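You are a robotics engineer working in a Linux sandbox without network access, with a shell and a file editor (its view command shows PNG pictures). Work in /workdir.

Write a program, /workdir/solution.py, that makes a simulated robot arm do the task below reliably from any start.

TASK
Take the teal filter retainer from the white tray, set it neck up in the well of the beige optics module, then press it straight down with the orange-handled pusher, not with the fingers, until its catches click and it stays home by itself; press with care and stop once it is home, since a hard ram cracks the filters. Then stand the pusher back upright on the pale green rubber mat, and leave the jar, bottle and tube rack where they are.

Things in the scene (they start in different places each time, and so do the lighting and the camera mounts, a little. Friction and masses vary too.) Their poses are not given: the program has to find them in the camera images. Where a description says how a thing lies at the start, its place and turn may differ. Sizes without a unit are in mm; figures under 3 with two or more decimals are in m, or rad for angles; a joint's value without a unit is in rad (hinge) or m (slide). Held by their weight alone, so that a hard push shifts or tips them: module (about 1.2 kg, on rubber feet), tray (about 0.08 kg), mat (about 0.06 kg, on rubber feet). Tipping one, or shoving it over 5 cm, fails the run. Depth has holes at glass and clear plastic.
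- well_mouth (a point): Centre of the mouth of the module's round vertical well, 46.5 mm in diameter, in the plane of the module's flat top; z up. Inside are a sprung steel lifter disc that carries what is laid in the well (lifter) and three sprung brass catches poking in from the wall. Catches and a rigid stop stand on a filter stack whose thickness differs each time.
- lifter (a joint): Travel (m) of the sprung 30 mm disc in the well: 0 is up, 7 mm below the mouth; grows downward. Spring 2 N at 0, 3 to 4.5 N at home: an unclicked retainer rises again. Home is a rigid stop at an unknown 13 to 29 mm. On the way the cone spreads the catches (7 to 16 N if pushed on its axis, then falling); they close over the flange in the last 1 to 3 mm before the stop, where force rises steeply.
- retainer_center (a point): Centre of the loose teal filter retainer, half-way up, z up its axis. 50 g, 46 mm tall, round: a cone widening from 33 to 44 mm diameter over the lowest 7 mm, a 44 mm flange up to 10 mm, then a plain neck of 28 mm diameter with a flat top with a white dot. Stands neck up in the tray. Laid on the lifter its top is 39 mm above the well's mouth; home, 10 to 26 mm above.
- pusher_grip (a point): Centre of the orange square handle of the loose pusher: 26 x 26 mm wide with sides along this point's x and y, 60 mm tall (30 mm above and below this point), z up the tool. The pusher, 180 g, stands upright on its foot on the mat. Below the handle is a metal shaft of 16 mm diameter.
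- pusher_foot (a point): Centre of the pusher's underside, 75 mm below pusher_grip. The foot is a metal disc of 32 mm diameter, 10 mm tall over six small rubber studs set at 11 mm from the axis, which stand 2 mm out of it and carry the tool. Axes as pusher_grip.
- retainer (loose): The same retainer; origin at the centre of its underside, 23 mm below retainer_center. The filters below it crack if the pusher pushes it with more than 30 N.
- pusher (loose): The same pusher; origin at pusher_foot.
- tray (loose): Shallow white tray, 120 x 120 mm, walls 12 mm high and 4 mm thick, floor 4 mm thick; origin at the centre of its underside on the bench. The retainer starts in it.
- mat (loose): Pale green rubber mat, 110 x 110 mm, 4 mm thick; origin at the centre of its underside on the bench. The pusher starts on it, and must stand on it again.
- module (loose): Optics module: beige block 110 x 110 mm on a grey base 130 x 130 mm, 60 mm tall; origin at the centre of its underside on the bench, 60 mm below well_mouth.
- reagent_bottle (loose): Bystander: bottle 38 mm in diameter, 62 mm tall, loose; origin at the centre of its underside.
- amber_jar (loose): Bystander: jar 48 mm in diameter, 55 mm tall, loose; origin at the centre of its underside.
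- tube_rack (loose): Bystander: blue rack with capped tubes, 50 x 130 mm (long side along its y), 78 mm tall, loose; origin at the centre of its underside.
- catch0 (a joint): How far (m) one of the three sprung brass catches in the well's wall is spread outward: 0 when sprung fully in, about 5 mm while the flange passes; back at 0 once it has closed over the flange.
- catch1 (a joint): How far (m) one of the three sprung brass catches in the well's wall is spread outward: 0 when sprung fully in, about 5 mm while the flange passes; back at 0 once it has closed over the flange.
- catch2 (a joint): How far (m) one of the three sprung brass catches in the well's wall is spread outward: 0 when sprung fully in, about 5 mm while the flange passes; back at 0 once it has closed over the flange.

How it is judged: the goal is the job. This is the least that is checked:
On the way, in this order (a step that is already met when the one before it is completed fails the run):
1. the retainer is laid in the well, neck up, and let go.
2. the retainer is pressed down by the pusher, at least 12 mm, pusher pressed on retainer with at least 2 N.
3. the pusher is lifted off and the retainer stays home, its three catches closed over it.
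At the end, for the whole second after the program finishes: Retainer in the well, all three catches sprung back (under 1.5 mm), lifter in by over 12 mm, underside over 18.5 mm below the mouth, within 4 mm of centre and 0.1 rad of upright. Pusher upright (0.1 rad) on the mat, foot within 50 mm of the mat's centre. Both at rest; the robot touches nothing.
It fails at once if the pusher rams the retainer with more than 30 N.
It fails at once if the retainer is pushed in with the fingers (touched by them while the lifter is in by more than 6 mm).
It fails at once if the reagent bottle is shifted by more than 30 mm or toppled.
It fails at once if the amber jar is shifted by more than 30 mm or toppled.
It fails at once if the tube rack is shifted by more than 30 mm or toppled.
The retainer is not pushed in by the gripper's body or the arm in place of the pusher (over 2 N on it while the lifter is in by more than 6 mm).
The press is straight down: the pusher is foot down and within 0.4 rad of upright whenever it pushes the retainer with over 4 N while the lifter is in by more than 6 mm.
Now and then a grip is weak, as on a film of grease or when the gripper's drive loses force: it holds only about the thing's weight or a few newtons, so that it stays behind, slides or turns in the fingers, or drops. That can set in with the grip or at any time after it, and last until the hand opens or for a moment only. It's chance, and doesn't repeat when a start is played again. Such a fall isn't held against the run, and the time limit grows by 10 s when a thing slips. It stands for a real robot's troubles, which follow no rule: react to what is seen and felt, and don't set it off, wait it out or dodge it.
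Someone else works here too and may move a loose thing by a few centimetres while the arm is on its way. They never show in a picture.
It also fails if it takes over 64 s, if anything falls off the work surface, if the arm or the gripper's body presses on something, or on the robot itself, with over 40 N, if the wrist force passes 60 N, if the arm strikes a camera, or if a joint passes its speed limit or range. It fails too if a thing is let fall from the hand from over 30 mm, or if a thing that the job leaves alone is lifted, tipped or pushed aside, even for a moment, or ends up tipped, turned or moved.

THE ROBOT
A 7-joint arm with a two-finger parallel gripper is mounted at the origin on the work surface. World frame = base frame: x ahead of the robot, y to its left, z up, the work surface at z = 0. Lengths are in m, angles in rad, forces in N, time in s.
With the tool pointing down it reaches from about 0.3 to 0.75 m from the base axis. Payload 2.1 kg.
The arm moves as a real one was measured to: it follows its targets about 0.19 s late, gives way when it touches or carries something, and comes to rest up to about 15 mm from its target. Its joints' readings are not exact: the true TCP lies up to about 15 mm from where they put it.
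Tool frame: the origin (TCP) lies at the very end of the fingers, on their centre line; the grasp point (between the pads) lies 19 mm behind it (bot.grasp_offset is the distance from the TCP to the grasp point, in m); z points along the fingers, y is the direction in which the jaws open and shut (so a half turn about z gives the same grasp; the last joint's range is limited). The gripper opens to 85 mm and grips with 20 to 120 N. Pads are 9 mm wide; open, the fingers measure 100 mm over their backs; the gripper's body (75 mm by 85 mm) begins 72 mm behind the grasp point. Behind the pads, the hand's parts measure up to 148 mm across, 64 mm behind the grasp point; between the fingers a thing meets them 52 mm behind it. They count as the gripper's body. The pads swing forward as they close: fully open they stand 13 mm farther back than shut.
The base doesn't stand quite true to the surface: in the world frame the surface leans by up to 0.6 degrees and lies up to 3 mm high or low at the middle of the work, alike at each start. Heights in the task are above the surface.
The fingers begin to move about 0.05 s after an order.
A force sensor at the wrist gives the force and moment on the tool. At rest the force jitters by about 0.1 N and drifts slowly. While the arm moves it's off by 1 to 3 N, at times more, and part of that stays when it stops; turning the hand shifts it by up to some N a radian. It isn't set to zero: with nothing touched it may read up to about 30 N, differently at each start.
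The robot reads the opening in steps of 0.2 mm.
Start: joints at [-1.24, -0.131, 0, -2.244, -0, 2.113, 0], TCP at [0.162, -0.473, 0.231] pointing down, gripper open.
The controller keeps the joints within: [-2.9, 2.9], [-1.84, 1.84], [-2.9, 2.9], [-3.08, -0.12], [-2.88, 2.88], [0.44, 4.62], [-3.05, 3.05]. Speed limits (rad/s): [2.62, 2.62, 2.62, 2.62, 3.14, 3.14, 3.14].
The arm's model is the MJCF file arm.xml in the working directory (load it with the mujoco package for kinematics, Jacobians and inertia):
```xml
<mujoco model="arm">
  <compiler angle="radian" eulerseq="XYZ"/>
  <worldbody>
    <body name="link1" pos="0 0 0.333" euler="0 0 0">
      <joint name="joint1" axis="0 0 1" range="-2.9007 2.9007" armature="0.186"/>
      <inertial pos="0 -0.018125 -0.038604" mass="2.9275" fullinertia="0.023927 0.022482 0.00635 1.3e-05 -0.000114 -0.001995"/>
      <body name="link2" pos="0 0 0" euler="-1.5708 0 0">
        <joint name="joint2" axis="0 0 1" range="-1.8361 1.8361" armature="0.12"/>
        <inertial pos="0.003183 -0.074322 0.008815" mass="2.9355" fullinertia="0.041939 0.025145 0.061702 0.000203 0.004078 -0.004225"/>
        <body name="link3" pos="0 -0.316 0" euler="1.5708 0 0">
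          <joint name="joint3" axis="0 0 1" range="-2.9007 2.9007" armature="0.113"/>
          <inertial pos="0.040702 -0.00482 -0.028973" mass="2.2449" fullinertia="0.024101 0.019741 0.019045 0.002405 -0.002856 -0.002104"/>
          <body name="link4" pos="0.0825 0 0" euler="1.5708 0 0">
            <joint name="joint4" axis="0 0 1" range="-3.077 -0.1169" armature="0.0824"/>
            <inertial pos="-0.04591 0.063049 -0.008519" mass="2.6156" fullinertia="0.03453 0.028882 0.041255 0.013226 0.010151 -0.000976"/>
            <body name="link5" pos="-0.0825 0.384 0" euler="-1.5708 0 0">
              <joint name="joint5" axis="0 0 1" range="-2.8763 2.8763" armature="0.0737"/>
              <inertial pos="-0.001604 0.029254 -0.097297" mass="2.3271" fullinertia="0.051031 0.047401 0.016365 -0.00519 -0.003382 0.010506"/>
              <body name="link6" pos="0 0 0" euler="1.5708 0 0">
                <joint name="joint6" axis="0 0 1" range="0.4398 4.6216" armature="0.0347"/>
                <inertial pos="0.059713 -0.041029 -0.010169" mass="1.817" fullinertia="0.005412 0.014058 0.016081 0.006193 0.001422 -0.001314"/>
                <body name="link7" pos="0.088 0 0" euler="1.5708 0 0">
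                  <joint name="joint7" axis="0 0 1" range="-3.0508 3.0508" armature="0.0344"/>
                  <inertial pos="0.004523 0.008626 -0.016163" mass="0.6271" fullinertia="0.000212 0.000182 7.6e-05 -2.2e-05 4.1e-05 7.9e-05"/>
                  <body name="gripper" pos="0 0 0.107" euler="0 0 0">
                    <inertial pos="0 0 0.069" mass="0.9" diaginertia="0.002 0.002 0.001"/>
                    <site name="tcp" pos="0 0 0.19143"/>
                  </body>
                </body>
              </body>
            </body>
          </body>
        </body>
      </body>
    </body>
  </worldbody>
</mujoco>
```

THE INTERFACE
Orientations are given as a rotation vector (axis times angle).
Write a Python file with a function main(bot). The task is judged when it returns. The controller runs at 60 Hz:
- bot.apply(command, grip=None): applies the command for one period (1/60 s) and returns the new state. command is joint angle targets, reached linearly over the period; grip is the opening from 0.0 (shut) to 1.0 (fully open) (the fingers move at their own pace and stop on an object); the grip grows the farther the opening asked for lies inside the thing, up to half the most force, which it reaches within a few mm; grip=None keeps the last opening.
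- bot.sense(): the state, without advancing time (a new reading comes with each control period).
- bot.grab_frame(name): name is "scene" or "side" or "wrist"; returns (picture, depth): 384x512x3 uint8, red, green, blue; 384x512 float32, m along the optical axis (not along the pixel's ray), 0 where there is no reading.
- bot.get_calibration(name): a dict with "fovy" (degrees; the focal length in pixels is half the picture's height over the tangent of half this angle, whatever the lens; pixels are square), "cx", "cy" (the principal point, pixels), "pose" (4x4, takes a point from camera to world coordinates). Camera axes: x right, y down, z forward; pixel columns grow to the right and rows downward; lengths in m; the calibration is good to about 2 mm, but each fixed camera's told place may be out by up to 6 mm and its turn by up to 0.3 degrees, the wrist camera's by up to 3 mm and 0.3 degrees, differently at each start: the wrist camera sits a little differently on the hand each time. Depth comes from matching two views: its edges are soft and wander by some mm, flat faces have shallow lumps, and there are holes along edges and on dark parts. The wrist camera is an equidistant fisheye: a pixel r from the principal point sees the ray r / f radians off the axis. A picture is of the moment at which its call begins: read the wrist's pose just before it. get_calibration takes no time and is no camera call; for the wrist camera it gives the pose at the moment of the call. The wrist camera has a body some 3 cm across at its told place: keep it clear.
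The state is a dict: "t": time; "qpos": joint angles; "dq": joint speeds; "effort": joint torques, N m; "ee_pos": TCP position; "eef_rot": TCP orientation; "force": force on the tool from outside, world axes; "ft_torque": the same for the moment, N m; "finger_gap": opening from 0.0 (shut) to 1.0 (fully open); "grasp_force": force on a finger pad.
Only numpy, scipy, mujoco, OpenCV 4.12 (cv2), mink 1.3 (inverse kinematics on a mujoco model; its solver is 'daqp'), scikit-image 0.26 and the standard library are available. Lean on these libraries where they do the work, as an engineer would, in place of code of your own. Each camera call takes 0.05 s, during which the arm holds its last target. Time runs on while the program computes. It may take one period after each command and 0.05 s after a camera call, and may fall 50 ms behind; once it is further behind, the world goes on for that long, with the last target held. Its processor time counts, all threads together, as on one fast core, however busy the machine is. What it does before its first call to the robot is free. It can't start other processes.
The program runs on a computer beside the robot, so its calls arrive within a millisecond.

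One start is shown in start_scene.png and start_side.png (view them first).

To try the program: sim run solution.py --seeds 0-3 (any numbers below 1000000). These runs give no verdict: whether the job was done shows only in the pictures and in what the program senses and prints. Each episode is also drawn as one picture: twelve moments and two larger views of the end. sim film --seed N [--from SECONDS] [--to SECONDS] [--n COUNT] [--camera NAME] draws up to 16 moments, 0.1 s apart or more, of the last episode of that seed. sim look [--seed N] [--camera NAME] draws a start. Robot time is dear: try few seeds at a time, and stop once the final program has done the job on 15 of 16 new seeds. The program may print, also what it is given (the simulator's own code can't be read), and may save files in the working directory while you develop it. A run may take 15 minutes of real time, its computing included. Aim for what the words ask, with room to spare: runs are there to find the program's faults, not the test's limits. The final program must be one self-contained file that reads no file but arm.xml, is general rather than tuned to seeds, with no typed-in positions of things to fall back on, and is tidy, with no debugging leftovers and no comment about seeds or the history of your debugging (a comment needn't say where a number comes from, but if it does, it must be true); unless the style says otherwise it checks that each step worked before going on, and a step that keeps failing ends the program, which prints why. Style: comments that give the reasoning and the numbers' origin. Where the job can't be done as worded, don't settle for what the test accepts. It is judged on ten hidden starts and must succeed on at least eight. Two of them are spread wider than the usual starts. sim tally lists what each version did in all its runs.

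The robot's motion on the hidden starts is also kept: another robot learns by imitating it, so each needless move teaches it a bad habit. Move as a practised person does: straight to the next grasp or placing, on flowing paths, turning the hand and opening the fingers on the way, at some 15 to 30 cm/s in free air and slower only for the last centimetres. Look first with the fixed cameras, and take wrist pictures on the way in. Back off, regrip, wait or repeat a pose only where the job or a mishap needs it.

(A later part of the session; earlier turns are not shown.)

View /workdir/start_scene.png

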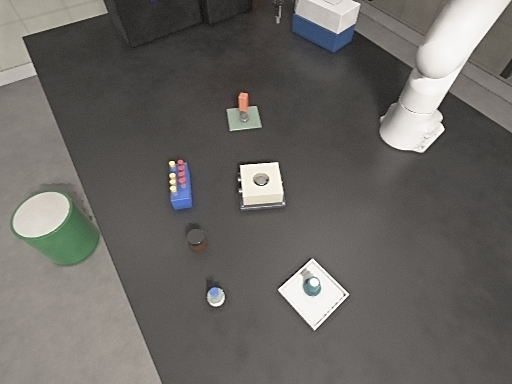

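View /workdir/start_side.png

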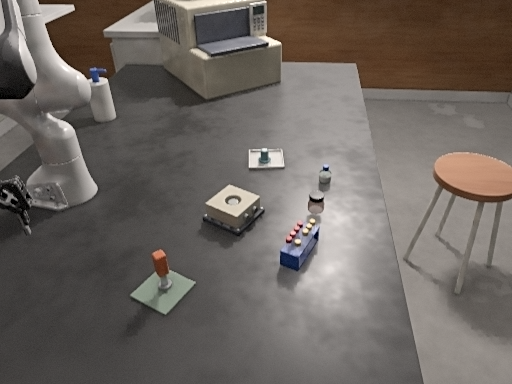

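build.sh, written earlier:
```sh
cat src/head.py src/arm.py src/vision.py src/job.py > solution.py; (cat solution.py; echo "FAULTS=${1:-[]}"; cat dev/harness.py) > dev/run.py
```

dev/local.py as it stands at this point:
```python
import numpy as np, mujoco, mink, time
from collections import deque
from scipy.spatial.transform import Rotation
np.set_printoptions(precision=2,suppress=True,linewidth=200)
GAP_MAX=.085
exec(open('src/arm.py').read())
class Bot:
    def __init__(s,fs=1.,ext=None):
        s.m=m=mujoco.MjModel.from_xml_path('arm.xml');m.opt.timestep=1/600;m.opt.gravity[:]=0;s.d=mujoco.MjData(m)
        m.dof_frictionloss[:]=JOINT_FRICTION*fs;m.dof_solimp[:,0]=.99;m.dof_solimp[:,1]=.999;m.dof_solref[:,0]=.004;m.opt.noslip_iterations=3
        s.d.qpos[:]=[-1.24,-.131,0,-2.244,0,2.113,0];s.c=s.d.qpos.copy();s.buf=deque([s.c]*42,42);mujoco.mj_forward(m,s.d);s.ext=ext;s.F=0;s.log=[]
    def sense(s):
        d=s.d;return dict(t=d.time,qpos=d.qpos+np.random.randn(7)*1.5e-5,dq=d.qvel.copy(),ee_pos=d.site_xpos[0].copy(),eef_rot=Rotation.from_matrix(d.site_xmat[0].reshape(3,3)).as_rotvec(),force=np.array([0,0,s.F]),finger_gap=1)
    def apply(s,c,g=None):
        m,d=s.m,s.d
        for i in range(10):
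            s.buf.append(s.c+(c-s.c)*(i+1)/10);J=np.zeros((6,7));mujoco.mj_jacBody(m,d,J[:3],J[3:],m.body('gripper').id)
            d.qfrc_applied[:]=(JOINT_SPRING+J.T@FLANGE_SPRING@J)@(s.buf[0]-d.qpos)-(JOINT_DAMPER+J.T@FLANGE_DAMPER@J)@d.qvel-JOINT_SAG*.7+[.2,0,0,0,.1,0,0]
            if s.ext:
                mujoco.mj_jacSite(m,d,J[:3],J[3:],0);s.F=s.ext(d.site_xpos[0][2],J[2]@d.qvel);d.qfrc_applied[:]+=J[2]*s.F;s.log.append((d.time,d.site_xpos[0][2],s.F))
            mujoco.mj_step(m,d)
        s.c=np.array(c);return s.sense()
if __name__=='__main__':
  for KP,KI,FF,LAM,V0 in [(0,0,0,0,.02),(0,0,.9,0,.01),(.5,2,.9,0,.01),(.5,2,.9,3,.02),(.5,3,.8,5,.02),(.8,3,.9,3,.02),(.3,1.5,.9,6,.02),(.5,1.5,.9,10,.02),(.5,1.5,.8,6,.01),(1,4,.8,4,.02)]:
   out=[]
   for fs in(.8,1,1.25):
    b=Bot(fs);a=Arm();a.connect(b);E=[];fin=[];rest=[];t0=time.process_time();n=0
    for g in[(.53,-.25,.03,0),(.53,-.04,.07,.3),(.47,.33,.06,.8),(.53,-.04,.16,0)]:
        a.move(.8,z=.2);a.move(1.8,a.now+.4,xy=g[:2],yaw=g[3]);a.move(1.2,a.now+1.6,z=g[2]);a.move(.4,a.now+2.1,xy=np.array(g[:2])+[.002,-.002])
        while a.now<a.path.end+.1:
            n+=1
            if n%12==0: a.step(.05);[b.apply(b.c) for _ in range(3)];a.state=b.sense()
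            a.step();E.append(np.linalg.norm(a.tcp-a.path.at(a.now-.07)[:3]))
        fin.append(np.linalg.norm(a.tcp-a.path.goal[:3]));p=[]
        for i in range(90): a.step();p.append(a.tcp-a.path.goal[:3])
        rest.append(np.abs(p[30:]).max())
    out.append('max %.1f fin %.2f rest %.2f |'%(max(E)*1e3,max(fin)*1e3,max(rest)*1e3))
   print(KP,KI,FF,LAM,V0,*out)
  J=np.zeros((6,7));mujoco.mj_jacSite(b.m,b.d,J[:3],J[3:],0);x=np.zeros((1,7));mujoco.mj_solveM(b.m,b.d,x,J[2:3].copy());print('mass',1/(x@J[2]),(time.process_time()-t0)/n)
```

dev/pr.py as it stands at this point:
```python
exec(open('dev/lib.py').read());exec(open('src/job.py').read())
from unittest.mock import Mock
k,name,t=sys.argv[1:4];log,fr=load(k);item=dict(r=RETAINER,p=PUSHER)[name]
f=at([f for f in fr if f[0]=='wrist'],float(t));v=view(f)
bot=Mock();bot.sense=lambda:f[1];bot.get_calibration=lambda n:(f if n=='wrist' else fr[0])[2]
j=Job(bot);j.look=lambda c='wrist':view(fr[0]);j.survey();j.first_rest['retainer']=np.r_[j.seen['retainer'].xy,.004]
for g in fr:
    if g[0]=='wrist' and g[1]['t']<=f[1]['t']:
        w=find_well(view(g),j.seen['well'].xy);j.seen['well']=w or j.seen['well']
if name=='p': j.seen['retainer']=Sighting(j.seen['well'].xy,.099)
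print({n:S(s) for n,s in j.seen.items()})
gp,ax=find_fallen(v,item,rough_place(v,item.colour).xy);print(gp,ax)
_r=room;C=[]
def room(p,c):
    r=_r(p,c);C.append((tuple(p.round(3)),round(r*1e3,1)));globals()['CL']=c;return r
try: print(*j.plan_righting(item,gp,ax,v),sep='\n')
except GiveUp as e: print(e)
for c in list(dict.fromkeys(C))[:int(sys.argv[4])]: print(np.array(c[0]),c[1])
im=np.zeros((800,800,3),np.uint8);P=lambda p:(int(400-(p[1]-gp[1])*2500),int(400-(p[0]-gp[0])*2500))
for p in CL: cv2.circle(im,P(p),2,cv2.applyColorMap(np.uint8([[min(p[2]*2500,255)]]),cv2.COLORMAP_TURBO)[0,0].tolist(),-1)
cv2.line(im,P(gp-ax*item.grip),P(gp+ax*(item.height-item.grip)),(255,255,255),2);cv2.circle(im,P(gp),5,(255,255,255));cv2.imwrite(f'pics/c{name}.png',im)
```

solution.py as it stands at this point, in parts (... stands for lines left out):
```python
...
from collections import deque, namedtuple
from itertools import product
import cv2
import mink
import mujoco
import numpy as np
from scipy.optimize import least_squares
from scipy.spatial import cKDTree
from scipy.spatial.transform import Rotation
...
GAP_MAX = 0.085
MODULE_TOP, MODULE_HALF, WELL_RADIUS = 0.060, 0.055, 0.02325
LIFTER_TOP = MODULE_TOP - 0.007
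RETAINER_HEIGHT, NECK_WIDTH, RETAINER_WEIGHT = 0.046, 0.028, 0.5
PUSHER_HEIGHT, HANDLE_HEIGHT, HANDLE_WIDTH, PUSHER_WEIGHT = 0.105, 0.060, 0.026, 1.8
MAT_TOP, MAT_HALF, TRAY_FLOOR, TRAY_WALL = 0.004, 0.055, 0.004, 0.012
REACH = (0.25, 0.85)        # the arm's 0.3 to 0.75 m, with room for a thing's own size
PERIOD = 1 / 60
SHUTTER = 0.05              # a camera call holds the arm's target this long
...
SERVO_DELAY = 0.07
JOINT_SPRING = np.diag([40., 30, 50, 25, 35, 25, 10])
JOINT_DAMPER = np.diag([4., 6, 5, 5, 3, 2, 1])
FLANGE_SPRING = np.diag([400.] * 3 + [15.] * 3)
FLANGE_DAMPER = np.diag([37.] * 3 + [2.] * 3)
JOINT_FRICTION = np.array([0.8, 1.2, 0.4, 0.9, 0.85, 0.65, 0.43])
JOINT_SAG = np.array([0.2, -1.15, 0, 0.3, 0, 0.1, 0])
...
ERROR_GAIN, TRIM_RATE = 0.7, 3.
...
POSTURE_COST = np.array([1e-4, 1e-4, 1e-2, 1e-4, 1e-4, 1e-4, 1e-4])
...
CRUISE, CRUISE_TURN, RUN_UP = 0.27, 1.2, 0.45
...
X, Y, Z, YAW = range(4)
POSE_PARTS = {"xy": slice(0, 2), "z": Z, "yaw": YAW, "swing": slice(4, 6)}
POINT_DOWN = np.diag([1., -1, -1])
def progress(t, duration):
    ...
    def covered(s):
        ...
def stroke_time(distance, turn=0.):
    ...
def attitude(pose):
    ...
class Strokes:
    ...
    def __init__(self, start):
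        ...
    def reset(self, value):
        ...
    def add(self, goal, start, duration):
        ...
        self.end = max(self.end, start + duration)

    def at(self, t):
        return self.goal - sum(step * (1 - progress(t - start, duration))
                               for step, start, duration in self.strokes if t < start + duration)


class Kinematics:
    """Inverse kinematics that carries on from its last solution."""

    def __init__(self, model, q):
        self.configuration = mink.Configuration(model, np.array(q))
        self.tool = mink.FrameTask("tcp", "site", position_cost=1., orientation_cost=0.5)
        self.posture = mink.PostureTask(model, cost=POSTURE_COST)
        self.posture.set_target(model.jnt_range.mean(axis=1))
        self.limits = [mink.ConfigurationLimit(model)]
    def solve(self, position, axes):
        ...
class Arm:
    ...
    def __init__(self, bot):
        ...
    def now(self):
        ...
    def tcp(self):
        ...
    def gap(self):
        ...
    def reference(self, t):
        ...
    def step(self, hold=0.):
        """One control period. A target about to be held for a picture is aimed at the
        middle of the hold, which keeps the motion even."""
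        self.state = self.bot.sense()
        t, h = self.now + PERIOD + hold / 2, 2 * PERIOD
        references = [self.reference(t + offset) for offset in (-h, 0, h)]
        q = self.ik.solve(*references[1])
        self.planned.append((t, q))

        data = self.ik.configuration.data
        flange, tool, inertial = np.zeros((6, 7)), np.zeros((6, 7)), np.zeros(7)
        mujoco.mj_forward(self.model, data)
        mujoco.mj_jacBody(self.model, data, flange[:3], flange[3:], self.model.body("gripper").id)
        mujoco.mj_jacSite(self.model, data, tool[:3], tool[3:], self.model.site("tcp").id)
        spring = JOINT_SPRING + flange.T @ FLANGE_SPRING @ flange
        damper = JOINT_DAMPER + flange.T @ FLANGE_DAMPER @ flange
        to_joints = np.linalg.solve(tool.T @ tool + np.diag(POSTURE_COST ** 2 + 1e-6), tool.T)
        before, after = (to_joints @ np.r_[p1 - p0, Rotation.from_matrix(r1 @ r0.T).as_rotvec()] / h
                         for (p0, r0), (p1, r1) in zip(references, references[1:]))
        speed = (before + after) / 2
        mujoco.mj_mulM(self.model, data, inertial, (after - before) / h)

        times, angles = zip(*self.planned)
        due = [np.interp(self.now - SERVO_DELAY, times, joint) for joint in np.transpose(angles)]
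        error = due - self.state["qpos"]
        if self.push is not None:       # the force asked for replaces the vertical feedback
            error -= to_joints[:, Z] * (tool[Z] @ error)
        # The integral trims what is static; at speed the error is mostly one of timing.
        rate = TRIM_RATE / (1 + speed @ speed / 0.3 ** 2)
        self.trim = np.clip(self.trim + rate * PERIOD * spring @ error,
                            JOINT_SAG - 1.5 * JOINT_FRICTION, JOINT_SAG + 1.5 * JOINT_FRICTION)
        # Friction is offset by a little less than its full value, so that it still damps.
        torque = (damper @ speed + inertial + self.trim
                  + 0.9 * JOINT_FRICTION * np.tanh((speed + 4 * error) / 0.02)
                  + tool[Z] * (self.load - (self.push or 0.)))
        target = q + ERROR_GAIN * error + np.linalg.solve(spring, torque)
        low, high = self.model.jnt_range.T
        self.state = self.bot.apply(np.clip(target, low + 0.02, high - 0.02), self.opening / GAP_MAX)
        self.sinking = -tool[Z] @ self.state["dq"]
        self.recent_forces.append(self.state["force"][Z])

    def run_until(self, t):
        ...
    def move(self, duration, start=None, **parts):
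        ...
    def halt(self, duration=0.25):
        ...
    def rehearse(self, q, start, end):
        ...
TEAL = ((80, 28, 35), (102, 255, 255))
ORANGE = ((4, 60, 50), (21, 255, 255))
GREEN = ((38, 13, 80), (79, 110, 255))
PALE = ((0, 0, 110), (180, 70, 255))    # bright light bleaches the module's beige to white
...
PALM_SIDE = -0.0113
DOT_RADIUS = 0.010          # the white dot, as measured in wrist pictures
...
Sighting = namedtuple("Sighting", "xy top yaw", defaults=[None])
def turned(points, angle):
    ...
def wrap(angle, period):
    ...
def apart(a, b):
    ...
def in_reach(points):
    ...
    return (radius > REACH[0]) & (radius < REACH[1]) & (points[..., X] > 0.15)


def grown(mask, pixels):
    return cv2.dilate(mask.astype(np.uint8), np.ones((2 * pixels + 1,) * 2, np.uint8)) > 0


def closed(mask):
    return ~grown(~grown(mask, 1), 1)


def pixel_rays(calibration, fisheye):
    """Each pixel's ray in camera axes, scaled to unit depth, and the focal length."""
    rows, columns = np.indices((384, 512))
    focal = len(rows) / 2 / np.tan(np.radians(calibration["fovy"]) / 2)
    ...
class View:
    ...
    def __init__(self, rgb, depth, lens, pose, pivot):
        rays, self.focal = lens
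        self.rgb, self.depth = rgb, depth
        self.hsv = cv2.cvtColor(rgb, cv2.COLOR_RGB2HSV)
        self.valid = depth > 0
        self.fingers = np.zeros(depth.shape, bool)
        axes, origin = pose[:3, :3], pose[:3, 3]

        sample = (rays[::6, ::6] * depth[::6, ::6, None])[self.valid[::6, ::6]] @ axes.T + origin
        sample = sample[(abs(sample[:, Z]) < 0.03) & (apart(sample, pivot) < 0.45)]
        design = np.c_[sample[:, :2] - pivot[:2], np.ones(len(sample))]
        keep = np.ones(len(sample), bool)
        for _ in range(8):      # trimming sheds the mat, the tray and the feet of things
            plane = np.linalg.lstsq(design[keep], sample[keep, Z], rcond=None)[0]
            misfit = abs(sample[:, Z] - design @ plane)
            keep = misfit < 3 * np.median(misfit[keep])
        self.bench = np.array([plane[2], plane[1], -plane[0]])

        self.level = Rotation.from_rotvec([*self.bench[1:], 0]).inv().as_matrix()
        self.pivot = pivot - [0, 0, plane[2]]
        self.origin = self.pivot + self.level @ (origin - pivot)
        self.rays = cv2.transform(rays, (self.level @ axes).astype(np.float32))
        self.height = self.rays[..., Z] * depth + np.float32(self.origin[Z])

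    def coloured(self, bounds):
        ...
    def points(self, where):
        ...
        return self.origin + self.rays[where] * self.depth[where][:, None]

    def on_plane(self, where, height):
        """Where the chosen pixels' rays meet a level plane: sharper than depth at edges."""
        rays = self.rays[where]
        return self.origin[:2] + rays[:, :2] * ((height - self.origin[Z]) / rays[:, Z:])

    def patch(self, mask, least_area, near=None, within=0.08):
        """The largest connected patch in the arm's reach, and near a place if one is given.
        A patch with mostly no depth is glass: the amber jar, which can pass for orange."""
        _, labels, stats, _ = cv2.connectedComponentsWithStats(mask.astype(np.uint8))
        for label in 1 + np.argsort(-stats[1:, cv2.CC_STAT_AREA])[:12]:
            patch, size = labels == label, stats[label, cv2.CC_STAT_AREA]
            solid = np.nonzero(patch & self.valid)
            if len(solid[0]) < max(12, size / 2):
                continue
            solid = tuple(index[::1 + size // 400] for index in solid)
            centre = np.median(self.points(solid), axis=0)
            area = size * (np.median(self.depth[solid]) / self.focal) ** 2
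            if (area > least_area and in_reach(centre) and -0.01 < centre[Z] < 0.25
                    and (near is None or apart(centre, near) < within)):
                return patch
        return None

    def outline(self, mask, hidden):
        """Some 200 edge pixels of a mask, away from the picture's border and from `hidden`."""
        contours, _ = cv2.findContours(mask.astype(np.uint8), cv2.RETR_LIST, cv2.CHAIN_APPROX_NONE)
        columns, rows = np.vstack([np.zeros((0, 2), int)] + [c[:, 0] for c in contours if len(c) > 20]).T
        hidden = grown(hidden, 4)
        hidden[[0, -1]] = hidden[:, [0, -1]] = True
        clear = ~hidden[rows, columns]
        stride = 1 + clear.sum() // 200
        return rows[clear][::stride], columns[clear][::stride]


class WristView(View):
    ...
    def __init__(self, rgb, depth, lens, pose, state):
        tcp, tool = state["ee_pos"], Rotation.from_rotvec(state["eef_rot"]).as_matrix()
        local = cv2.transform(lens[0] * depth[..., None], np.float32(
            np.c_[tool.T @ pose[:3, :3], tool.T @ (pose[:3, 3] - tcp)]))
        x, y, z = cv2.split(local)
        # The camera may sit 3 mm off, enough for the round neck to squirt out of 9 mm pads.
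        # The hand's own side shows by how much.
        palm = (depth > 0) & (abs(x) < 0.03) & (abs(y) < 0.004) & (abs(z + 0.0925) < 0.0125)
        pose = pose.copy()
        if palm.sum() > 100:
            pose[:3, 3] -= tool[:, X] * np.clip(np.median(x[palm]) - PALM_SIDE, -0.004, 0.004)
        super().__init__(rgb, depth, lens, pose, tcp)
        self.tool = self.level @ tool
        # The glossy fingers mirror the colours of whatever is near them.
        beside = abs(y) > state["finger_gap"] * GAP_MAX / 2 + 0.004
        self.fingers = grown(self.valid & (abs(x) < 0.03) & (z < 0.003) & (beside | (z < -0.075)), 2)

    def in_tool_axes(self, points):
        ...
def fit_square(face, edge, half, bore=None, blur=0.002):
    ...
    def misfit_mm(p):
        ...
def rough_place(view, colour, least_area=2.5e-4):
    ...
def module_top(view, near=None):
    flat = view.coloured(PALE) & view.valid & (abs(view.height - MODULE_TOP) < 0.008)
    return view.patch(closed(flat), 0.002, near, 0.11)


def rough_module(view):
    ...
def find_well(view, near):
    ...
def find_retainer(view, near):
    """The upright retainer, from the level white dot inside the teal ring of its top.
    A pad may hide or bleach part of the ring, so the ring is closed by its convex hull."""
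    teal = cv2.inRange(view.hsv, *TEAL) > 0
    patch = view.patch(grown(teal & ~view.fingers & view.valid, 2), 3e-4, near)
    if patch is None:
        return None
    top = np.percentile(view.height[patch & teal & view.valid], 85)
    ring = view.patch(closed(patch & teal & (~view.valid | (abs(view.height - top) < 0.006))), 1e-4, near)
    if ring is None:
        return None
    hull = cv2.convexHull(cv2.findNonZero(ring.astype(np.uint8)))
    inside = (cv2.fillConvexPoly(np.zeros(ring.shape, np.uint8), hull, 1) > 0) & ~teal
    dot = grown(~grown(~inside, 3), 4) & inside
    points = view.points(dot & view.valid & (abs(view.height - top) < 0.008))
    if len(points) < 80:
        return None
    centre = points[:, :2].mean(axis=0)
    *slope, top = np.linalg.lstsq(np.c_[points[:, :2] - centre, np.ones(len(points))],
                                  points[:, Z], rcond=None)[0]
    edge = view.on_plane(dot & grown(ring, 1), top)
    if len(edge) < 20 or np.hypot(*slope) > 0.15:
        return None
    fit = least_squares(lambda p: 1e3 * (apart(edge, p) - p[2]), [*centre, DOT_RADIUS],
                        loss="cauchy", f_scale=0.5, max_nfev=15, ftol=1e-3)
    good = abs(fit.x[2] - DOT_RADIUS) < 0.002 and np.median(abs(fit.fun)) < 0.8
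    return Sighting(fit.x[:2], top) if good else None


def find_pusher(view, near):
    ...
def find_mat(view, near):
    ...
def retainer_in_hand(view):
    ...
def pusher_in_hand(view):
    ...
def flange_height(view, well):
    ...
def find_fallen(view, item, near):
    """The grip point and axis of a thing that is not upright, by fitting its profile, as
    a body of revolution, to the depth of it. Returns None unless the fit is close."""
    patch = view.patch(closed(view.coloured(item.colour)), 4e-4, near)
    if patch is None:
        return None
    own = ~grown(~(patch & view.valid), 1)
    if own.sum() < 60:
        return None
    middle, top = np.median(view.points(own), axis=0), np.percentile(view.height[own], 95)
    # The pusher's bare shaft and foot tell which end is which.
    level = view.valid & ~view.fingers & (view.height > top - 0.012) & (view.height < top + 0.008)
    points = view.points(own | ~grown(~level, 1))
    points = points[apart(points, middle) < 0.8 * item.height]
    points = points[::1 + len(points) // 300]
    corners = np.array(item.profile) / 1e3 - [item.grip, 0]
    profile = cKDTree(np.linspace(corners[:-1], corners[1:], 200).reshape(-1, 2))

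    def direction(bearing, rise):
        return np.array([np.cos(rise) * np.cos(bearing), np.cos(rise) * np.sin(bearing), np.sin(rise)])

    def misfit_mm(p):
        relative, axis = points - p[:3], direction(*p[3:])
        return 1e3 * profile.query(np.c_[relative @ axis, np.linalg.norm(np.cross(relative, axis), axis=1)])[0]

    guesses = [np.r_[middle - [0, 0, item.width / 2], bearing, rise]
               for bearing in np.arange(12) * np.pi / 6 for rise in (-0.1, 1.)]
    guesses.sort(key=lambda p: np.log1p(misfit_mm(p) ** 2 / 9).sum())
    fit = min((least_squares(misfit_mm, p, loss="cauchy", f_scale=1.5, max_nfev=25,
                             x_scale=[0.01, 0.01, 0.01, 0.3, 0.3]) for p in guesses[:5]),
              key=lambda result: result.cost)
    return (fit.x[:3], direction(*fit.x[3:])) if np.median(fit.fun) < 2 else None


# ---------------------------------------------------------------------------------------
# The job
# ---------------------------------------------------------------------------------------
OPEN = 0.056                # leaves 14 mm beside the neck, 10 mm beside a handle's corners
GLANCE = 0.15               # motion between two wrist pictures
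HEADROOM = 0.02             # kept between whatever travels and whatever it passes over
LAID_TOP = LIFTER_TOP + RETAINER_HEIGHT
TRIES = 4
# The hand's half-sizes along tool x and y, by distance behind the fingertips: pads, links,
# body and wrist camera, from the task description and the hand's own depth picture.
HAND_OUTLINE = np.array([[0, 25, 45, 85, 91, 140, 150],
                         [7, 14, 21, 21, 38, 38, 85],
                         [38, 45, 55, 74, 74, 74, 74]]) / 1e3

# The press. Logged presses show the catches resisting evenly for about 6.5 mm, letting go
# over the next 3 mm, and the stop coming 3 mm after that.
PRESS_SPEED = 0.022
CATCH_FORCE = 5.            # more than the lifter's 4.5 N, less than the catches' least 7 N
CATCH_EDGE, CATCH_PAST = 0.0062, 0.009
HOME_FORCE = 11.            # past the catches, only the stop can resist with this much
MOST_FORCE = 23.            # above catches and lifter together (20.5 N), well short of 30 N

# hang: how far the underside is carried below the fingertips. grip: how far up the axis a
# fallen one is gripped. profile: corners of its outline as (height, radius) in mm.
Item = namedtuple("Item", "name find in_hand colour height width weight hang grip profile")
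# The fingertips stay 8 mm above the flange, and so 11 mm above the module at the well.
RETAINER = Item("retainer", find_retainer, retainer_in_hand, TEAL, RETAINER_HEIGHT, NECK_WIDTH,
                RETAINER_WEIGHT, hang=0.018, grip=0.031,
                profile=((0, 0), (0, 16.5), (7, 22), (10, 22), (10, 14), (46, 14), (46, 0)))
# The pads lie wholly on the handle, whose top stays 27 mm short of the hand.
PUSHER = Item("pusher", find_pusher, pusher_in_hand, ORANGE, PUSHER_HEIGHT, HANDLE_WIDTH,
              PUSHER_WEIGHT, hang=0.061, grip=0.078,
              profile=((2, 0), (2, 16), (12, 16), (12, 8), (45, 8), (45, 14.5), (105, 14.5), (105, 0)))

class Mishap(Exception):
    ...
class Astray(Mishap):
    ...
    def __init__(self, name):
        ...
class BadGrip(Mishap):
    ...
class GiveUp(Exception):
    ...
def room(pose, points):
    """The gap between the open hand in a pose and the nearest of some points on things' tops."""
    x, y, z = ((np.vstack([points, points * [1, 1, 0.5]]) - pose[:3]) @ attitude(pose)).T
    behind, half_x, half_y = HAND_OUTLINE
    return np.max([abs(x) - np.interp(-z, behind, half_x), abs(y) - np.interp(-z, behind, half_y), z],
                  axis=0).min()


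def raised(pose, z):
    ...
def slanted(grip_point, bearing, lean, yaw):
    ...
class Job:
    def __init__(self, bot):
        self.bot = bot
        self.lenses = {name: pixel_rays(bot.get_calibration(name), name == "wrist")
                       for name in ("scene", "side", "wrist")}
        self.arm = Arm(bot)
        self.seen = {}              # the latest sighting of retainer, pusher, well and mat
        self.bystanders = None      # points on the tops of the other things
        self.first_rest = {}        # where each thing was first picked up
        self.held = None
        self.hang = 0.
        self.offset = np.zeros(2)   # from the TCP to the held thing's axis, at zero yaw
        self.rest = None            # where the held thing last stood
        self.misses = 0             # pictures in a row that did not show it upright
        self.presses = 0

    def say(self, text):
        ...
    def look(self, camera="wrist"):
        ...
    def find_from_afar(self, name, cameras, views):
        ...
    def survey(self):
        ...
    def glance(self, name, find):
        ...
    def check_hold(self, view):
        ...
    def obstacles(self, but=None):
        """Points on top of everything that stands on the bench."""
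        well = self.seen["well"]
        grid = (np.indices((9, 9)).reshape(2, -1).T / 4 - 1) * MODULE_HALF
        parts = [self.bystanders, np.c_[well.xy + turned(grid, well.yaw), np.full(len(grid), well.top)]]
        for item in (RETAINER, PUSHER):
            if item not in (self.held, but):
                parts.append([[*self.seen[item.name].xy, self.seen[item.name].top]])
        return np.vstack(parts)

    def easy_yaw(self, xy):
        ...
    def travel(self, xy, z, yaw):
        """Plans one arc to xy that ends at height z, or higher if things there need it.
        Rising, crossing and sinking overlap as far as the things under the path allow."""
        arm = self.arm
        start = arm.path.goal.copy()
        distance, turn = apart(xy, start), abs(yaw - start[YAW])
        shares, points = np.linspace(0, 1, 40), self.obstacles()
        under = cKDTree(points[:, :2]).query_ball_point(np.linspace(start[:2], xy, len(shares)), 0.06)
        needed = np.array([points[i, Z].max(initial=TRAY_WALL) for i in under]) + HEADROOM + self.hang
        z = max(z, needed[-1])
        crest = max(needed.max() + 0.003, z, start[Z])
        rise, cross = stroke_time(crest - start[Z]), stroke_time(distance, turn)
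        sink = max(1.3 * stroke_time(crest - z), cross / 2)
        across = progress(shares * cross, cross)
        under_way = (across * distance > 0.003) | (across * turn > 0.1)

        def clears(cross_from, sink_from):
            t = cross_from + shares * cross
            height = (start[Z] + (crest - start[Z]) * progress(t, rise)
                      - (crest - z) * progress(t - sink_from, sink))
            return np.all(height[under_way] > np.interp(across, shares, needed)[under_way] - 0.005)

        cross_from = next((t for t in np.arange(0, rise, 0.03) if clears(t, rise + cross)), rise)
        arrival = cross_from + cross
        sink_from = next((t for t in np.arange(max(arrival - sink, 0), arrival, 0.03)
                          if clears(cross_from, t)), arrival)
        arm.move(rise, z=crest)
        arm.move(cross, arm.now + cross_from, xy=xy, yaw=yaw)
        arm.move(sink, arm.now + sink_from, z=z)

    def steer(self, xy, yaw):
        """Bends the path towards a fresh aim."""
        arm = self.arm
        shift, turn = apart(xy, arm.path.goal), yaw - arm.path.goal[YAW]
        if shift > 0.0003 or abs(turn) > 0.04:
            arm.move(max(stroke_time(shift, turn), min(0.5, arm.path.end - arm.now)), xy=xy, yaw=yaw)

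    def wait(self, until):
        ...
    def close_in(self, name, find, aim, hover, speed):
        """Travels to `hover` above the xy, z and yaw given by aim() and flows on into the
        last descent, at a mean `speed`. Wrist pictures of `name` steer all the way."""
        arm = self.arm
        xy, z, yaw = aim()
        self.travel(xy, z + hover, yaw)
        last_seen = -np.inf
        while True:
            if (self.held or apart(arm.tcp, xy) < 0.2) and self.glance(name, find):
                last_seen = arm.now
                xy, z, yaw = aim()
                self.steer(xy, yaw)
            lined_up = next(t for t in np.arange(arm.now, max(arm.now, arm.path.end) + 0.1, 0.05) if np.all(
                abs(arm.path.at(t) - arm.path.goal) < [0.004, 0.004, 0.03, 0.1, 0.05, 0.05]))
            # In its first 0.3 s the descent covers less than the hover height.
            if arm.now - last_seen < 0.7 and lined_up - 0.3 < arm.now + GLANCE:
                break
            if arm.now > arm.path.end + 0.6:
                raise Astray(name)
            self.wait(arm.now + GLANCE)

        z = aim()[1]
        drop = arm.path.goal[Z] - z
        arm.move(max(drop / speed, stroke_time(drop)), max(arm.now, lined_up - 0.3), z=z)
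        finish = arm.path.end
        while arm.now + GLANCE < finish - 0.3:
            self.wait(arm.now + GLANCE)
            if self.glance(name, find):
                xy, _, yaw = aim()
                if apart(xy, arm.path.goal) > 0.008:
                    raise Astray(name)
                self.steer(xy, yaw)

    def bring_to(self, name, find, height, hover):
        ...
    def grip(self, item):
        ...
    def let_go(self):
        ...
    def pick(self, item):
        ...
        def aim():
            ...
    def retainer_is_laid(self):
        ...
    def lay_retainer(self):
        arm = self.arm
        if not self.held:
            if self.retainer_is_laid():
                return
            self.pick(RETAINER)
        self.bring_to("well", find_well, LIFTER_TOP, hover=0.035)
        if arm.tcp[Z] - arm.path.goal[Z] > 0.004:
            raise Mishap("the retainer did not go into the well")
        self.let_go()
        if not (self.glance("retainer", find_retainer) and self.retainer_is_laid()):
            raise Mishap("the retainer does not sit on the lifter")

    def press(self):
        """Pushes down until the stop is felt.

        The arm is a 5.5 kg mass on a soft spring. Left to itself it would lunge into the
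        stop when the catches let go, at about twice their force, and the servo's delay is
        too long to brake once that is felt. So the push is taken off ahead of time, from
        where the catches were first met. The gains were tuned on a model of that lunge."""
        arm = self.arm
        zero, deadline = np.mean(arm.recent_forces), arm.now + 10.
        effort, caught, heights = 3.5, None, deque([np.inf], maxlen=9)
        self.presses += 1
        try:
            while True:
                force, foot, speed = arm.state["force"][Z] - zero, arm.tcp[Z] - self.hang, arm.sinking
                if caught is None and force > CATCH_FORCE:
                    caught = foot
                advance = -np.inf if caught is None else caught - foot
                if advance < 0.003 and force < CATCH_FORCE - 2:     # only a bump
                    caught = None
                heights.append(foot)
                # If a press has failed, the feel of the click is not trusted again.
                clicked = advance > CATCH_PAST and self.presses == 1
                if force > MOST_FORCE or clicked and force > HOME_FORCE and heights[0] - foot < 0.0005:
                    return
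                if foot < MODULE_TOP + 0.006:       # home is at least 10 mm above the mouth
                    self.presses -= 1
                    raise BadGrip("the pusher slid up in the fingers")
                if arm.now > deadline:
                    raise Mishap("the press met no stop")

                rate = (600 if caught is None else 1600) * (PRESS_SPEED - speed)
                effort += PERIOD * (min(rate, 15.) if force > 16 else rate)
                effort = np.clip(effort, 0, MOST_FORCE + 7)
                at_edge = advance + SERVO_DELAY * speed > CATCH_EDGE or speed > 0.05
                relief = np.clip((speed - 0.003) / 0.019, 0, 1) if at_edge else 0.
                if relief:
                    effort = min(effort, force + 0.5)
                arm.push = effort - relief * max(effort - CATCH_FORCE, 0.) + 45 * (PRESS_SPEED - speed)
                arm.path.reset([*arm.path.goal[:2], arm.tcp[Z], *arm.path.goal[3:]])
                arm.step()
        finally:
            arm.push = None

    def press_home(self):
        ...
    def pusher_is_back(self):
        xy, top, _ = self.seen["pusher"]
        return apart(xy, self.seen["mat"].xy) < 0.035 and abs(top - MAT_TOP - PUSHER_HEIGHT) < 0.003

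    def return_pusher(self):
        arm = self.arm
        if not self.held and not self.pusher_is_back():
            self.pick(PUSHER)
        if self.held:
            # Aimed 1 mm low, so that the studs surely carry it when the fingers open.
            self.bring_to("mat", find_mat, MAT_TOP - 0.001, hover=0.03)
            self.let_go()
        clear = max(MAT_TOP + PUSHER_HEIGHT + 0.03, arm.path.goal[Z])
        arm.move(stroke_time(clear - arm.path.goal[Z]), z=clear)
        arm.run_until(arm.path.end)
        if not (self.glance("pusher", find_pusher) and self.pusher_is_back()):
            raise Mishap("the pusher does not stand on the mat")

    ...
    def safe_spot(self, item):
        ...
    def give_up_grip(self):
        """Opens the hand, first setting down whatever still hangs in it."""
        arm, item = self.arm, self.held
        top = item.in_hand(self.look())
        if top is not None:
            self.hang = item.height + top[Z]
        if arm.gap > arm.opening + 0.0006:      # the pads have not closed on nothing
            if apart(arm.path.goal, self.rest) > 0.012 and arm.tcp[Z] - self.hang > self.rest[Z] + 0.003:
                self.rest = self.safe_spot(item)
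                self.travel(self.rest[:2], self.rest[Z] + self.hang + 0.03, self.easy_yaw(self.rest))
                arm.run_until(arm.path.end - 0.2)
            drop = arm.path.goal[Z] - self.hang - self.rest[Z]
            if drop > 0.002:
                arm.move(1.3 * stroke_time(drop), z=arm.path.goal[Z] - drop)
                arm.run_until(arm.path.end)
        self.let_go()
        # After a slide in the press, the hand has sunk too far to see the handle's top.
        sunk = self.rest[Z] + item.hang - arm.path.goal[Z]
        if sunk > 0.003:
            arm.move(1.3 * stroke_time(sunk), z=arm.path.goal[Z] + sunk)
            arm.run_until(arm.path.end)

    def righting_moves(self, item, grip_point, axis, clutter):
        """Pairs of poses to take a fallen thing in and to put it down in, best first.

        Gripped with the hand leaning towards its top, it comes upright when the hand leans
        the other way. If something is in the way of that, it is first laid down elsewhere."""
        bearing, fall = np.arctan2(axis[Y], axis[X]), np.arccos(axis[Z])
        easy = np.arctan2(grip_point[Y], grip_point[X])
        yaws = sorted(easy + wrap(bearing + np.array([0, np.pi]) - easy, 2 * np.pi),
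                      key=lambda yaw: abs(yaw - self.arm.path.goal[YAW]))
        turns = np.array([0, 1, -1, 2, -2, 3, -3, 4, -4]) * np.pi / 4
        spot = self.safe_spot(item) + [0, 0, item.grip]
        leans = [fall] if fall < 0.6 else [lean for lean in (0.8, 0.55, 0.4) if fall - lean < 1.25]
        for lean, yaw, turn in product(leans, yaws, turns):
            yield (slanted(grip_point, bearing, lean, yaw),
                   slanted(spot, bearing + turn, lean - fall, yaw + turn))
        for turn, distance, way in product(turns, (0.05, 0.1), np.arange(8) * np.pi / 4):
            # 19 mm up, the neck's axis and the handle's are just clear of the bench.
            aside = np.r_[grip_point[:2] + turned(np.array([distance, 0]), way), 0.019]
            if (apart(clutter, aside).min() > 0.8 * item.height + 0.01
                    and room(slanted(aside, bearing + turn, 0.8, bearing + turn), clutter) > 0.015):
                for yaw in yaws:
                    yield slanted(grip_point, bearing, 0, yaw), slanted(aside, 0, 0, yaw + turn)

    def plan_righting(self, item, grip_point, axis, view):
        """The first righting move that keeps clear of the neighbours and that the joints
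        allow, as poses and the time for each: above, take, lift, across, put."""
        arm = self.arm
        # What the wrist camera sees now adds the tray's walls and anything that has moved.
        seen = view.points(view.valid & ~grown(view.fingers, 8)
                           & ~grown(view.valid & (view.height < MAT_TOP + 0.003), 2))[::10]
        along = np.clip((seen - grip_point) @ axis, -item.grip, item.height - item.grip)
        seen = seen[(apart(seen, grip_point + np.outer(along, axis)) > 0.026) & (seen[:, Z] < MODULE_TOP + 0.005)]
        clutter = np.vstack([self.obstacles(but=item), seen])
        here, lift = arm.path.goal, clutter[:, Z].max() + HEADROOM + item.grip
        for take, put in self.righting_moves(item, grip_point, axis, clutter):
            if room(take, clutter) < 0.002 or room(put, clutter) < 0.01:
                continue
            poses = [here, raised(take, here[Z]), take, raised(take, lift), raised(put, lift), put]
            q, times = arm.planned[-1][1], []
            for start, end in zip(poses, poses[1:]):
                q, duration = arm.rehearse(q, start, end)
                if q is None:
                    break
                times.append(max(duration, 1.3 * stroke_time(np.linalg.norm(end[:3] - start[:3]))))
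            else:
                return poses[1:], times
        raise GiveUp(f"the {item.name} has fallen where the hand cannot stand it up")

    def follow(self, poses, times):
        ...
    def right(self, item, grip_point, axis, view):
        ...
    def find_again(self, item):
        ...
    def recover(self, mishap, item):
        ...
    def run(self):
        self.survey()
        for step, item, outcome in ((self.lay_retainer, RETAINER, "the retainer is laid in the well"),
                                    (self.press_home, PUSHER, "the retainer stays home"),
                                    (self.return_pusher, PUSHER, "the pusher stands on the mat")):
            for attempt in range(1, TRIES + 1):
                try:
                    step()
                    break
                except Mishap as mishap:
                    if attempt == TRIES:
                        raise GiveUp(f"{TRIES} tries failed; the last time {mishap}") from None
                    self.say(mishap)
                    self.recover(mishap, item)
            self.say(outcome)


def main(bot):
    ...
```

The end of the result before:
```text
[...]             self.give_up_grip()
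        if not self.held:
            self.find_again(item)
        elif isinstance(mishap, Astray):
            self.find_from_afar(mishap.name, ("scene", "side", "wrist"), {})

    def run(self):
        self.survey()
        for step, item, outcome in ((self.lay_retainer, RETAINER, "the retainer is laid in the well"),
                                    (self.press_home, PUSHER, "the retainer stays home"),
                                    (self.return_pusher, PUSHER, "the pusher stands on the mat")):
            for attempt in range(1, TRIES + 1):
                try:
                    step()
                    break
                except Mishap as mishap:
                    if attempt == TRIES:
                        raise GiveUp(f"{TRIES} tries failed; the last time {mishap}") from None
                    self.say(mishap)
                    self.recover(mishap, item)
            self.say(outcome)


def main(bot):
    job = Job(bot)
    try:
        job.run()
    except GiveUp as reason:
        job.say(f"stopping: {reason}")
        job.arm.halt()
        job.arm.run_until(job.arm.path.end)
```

```bash
cd /workdir; python - <<'E'
def rep(a,b):
    global s
    assert a in s,a
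    s=s.replace(a,b)
s=open('src/arm.py').read()
rep('''        self.state = self.bot.apply(np.clip(target, low + 0.02, high - 0.02), self.opening / GAP_MAX)
''','''        target = np.clip(target, low + 0.02, high - 0.02)
        self.state = self.bot.apply(target, self.opening / GAP_MAX)
''')
open('src/arm.py','w').write(s)
s=open('src/vision.py').read()
rep("near=None, within=0.08","near=None, within=0.1")
rep("view.patch(closed(flat), 0.002, near, 0.11)","view.patch(closed(flat), 0.002, near, 0.12)")
rep('''        columns, rows = np.vstack([np.zeros((0, 2), int)] + [c[:, 0] for c in contours if len(c) > 20]).T
''','''        pixels = [contour[:, 0] for contour in contours if len(contour) > 20]
        columns, rows = np.vstack([np.zeros((0, 2), int), *pixels]).T
''')
rep('''        self.fingers = grown(self.valid & (abs(x) < 0.03) & (z < 0.003) & (beside | (z < -0.075)), 2)
''','''        hand = self.valid & (abs(x) < 0.03) & (z < 0.003) & (beside | (z < -0.075))
        self.fingers = grown(hand, 2)
''')
rep('''    ring = view.patch(closed(patch & teal & (~view.valid | (abs(view.height - top) < 0.006))), 1e-4, near)
''','''    at_top = ~view.valid | (abs(view.height - top) < 0.006)
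    ring = view.patch(closed(patch & teal & at_top), 1e-4, near)
''')
rep('''        return np.array([np.cos(rise) * np.cos(bearing), np.cos(rise) * np.sin(bearing), np.sin(rise)])
''','''        return np.r_[turned(np.array([np.cos(rise), 0]), bearing), np.sin(rise)]
''')
rep('''        return 1e3 * profile.query(np.c_[relative @ axis, np.linalg.norm(np.cross(relative, axis), axis=1)])[0]
''','''        radius = np.linalg.norm(np.cross(relative, axis), axis=1)
        return 1e3 * profile.query(np.c_[relative @ axis, radius])[0]
''')
rep("        self.rgb, self.depth = rgb, depth\n","        self.depth = depth\n")
rep('''def closed(mask):
    return ~grown(~grown(mask, 1), 1)
''','''def shrunk(mask, pixels):
    return ~grown(~mask, pixels)


def closed(mask):
    return shrunk(grown(mask, 1), 1)
''')
rep("grown(~grown(~inside, 3), 4)","grown(shrunk(inside, 3), 4)")
rep("~grown(~(patch & view.valid), 1)","shrunk(patch & view.valid, 1)")
rep("~grown(~level, 1)","shrunk(level, 1)")
rep("if len(edge) < 20 or np.hypot(*slope) > 0.15:","if len(edge) < 20 or np.hypot(*slope) > 0.15:      # hidden, or tipped")
open('src/vision.py','w').write(s)

s=open('src/job.py').read()
rep('''              profile=((2, 0), (2, 16), (12, 16), (12, 8), (45, 8), (45, 14.5), (105, 14.5), (105, 0)))''','''              profile=((2, 0), (2, 16), (12, 16), (12, 8), (45, 8), (45, 14.5), (105, 14.5),
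                       (105, 0)))''')
rep('''    return np.max([abs(x) - np.interp(-z, behind, half_x), abs(y) - np.interp(-z, behind, half_y), z],
                  axis=0).min()''','''    outside = [abs(x) - np.interp(-z, behind, half_x), abs(y) - np.interp(-z, behind, half_y), z]
    return np.max(outside, axis=0).min()''')
rep('''        parts = [self.bystanders, np.c_[well.xy + turned(grid, well.yaw), np.full(len(grid), well.top)]]
''','''        module = np.c_[well.xy + turned(grid, well.yaw), np.full(len(grid), well.top)]
        parts = [self.bystanders, module]
''')
rep('''        under = cKDTree(points[:, :2]).query_ball_point(np.linspace(start[:2], xy, len(shares)), 0.06)
        needed = np.array([points[i, Z].max(initial=TRAY_WALL) for i in under]) + HEADROOM + self.hang
''','''        # 60 mm covers the open fingers' half-width and the fixed cameras' error.
        line = np.linspace(start[:2], xy, len(shares))
        under = cKDTree(points[:, :2]).query_ball_point(line, 0.06)
        tops = np.array([points[i, Z].max(initial=TRAY_WALL) for i in under])
        needed = tops + HEADROOM + self.hang
''')
rep('''            return np.all(height[under_way] > np.interp(across, shares, needed)[under_way] - 0.005)''','''            return np.all((height > np.interp(across, shares, needed) - 0.005)[under_way])''')
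rep('''            arm.move(max(stroke_time(shift, turn), min(0.5, arm.path.end - arm.now)), xy=xy, yaw=yaw)
''','''            time_to_spare = min(0.5, arm.path.end - arm.now)
            arm.move(max(stroke_time(shift, turn), time_to_spare), xy=xy, yaw=yaw)
''')
rep('''            lined_up = next(t for t in np.arange(arm.now, max(arm.now, arm.path.end) + 0.1, 0.05) if np.all(
                abs(arm.path.at(t) - arm.path.goal) < [0.004, 0.004, 0.03, 0.1, 0.05, 0.05]))
            # In its first 0.3 s the descent covers less than the hover height.
''','''            # The descent starts 0.3 s before the hand is lined up: in that time it covers
            # less than the hover height.
            lined_up = arm.path.time_within([0.004, 0.004, 0.03, 0.1, 0.05, 0.05], arm.now)
''')
rep('''                if apart(xy, arm.path.goal) > 0.008:
''','''                if apart(xy, arm.path.goal) > 0.008:    # too much to make up this low
''')
rep('''                if force > MOST_FORCE or clicked and force > HOME_FORCE and heights[0] - foot < 0.0005:
''','''                stalled = heights[0] - foot < 0.0005
                if force > MOST_FORCE or (clicked and stalled and force > HOME_FORCE):
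''')
rep('''                rate = (600 if''','''                # The effort builds up while the hand is slower than asked: gently on the
                # light lifter, briskly on the catches, and slowly as the force gets high.
                rate = (600 if''')
rep('''                at_edge = advance''','''                # Moving near the edge, or running away, the push drops to the lifter's.
                at_edge = advance''')
rep('''                arm.push = effort - relief * max(effort - CATCH_FORCE, 0.) + 45 * (PRESS_SPEED - speed)
''','''                damping = 45 * (speed - PRESS_SPEED)
                arm.push = effort - relief * max(effort - CATCH_FORCE, 0.) - damping
''')
rep('''        return apart(xy, self.seen["mat"].xy) < 0.035 and abs(top - MAT_TOP - PUSHER_HEIGHT) < 0.003
''','''        # Within 35 mm of the middle, the whole 32 mm foot is on the 110 mm mat.
        return apart(xy, self.seen["mat"].xy) < 0.035 and abs(top - MAT_TOP - PUSHER_HEIGHT) < 0.003
''')
a=s.index("        if arm.gap > arm.opening + 0.0006");b=s.index("        self.let_go()\n        # After a slide")
s=s[:a]+'''        between_pads = arm.gap > arm.opening + 0.0006
        strayed = apart(arm.path.goal, self.rest)
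        standing = strayed < 0.03 and arm.tcp[Z] - self.hang < self.rest[Z] + 0.003
        if between_pads and not standing:
            if strayed > 0.012:
                self.rest = self.safe_spot(item)
                hover = self.rest[Z] + self.hang + 0.03
                self.travel(self.rest[:2], hover, self.easy_yaw(self.rest))
                arm.run_until(arm.path.end - 0.2)
            z = self.rest[Z] + self.hang
            arm.move(1.3 * stroke_time(arm.path.goal[Z] - z), xy=self.rest[:2], z=z)
            arm.run_until(arm.path.end)
'''+s[b:]
rep('''        seen = seen[(apart(seen, grip_point + np.outer(along, axis)) > 0.026) & (seen[:, Z] < MODULE_TOP + 0.005)]
        clutter = np.vstack([self.obstacles(but=item), seen])
''','''        own = apart(seen, grip_point + np.outer(along, axis)) < 0.026
        low = seen[:, Z] < MODULE_TOP + 0.005       # higher up are smears off the fingers
        clutter = np.vstack([self.obstacles(but=item), seen[low & ~own]])
''')
rep('''                times.append(max(duration, 1.3 * stroke_time(np.linalg.norm(end[:3] - start[:3]))))''','''                times.append(max(duration, 1.3 * stroke_time(np.linalg.norm((end - start)[:3]))))''')
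rep('''        for step, item, outcome in ((self.lay_retainer, RETAINER, "the retainer is laid in the well"),
                                    (self.press_home, PUSHER, "the retainer stays home"),
                                    (self.return_pusher, PUSHER, "the pusher stands on the mat")):
''','''        steps = ((self.lay_retainer, RETAINER, "the retainer is laid in the well"),
                 (self.press_home, PUSHER, "the retainer stays home"),
                 (self.return_pusher, PUSHER, "the pusher stands on the mat"))
        for step, item, outcome in steps:
''')
rep('''        self.hang = 0.
        self.offset''','''        self.hang = 0.              # from the fingertips down to the held thing's underside
        self.offset''')
rep('''        leans = [fall] if''','''        # Leaning over 1.25 rad to set it down, the hand's body would come near the bench.
        leans = [fall] if''')
rep('''        self.bring_to("well", find_well, LIFTER_TOP, hover=0.035)
''','''        # The descent ends at the lifter's measured height: its 2 N are too little to feel.
        self.bring_to("well", find_well, LIFTER_TOP, hover=0.035)
''')
open('src/job.py','w').write(s)
s=open('src/arm.py').read()
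rep('''

class Kinematics''','''
    def time_within(self, tolerance, t):
        """The first time from t on at which the goal is within a tolerance."""
        while np.any(abs(self.at(t) - self.goal) > tolerance):
            t += 0.05
        return t


class Kinematics''')
open('src/arm.py','w').write(s)
E
sh build.sh; awk 'length>100{print FNR": "$0}' solution.py; wc -l solution.py; rm -f data/more_* ; sim run solution.py --seeds 100-107
```

```text
942:                 force, foot, speed = arm.state["force"][Z] - zero, arm.tcp[Z] - self.hang, arm.sinking
1191 solution.py
seed 100: ran (20.57 s)
  peaks (forces smoothed over 0.04 s; joint_speed as a share of its limit): {'wrist_N': 10.81, 'joint_speed': 0.54}
  printed:
      7.2 s  the retainer is laid in the well
     15.8 s  the retainer stays home
     19.3 s  the pusher stands on the mat
seed 101: ran (16.33 s)
  peaks (forces smoothed over 0.04 s; joint_speed as a share of its limit): {'wrist_N': 10.75, 'joint_speed': 0.41}
  printed:
      5.5 s  the retainer is laid in the well
     12.3 s  the retainer stays home
     15.0 s  the pusher stands on the mat
seed 102: ran (18.42 s)
  peaks (forces smoothed over 0.04 s; joint_speed as a share of its limit): {'wrist_N': 11.03, 'joint_speed': 0.46}; upsets: ['module was moved 26 mm at 3.8 s']
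  printed:
      5.5 s  the retainer is laid in the well
     13.8 s  the retainer stays home
     17.1 s  the pusher stands on the mat
seed 103: ran (18.95 s)
  peaks (forces smoothed over 0.04 s; joint_speed as a share of its limit): {'wrist_N': 10.44, 'joint_speed': 0.29}; upsets: ['module was moved 18 mm at 2.7 s']
  printed:
      7.5 s  the retainer is laid in the well
     14.7 s  the retainer stays home
     17.6 s  the pusher stands on the mat
seed 104: ran (17.58 s)
  peaks (forces smoothed over 0.04 s; joint_speed as a share of its limit): {'wrist_N': 9.66, 'joint_speed': 0.32}
  printed:
      6.2 s  the retainer is laid in the well
     13.4 s  the retainer stays home
     16.3 s  the pusher stands on the mat
seed 105: ran (17.37 s)
  peaks (forces smoothed over 0.04 s; joint_speed as a share of its limit): {'wrist_N': 10.02, 'joint_speed': 0.39}; upsets: ['module was moved 29 mm at 3.8 s']
  printed:
      5.3 s  the retainer is laid in the well
     13.2 s  the retainer stays home
     16.1 s  the pusher stands on the mat
seed 106: ran (17.9 s)
  peaks (forces smoothed over 0.04 s; joint_speed as a share of its limit): {'wrist_N': 4.58, 'joint_speed': 0.29}
  printed:
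      5.2 s  the retainer no longer hangs upright in the fingers
      8.9 s  the retainer no longer hangs upright in the fingers
     12.7 s  the retainer no longer hangs upright in the fingers
     16.4 s  stopping: 4 tries failed; the last time the retainer no longer hangs upright in the fingers
seed 107: ran (16.1 s)
  peaks (forces smoothed over 0.04 s; joint_speed as a share of its limit): {'wrist_N': 10.02, 'joint_speed': 0.22}
  printed:
      5.2 s  the retainer is laid in the well
     11.9 s  the retainer stays home
     14.8 s  the pusher stands on the mat
seed 100 drawn, picture: /workdir/pics/film_41_100.png
seed 101 drawn, picture: /workdir/pics/film_41_101.png
seed 102 drawn, picture: /workdir/pics/film_41_102.png
seed 103 drawn, picture: /workdir/pics/film_41_103.png
seed 104 drawn, picture: /workdir/pics/film_41_104.png
seed 105 drawn, picture: /workdir/pics/film_41_105.png
seed 106 drawn, picture: /workdir/pics/film_41_106.png
seed 107 drawn, picture: /workdir/pics/film_41_107.png
8 run
```

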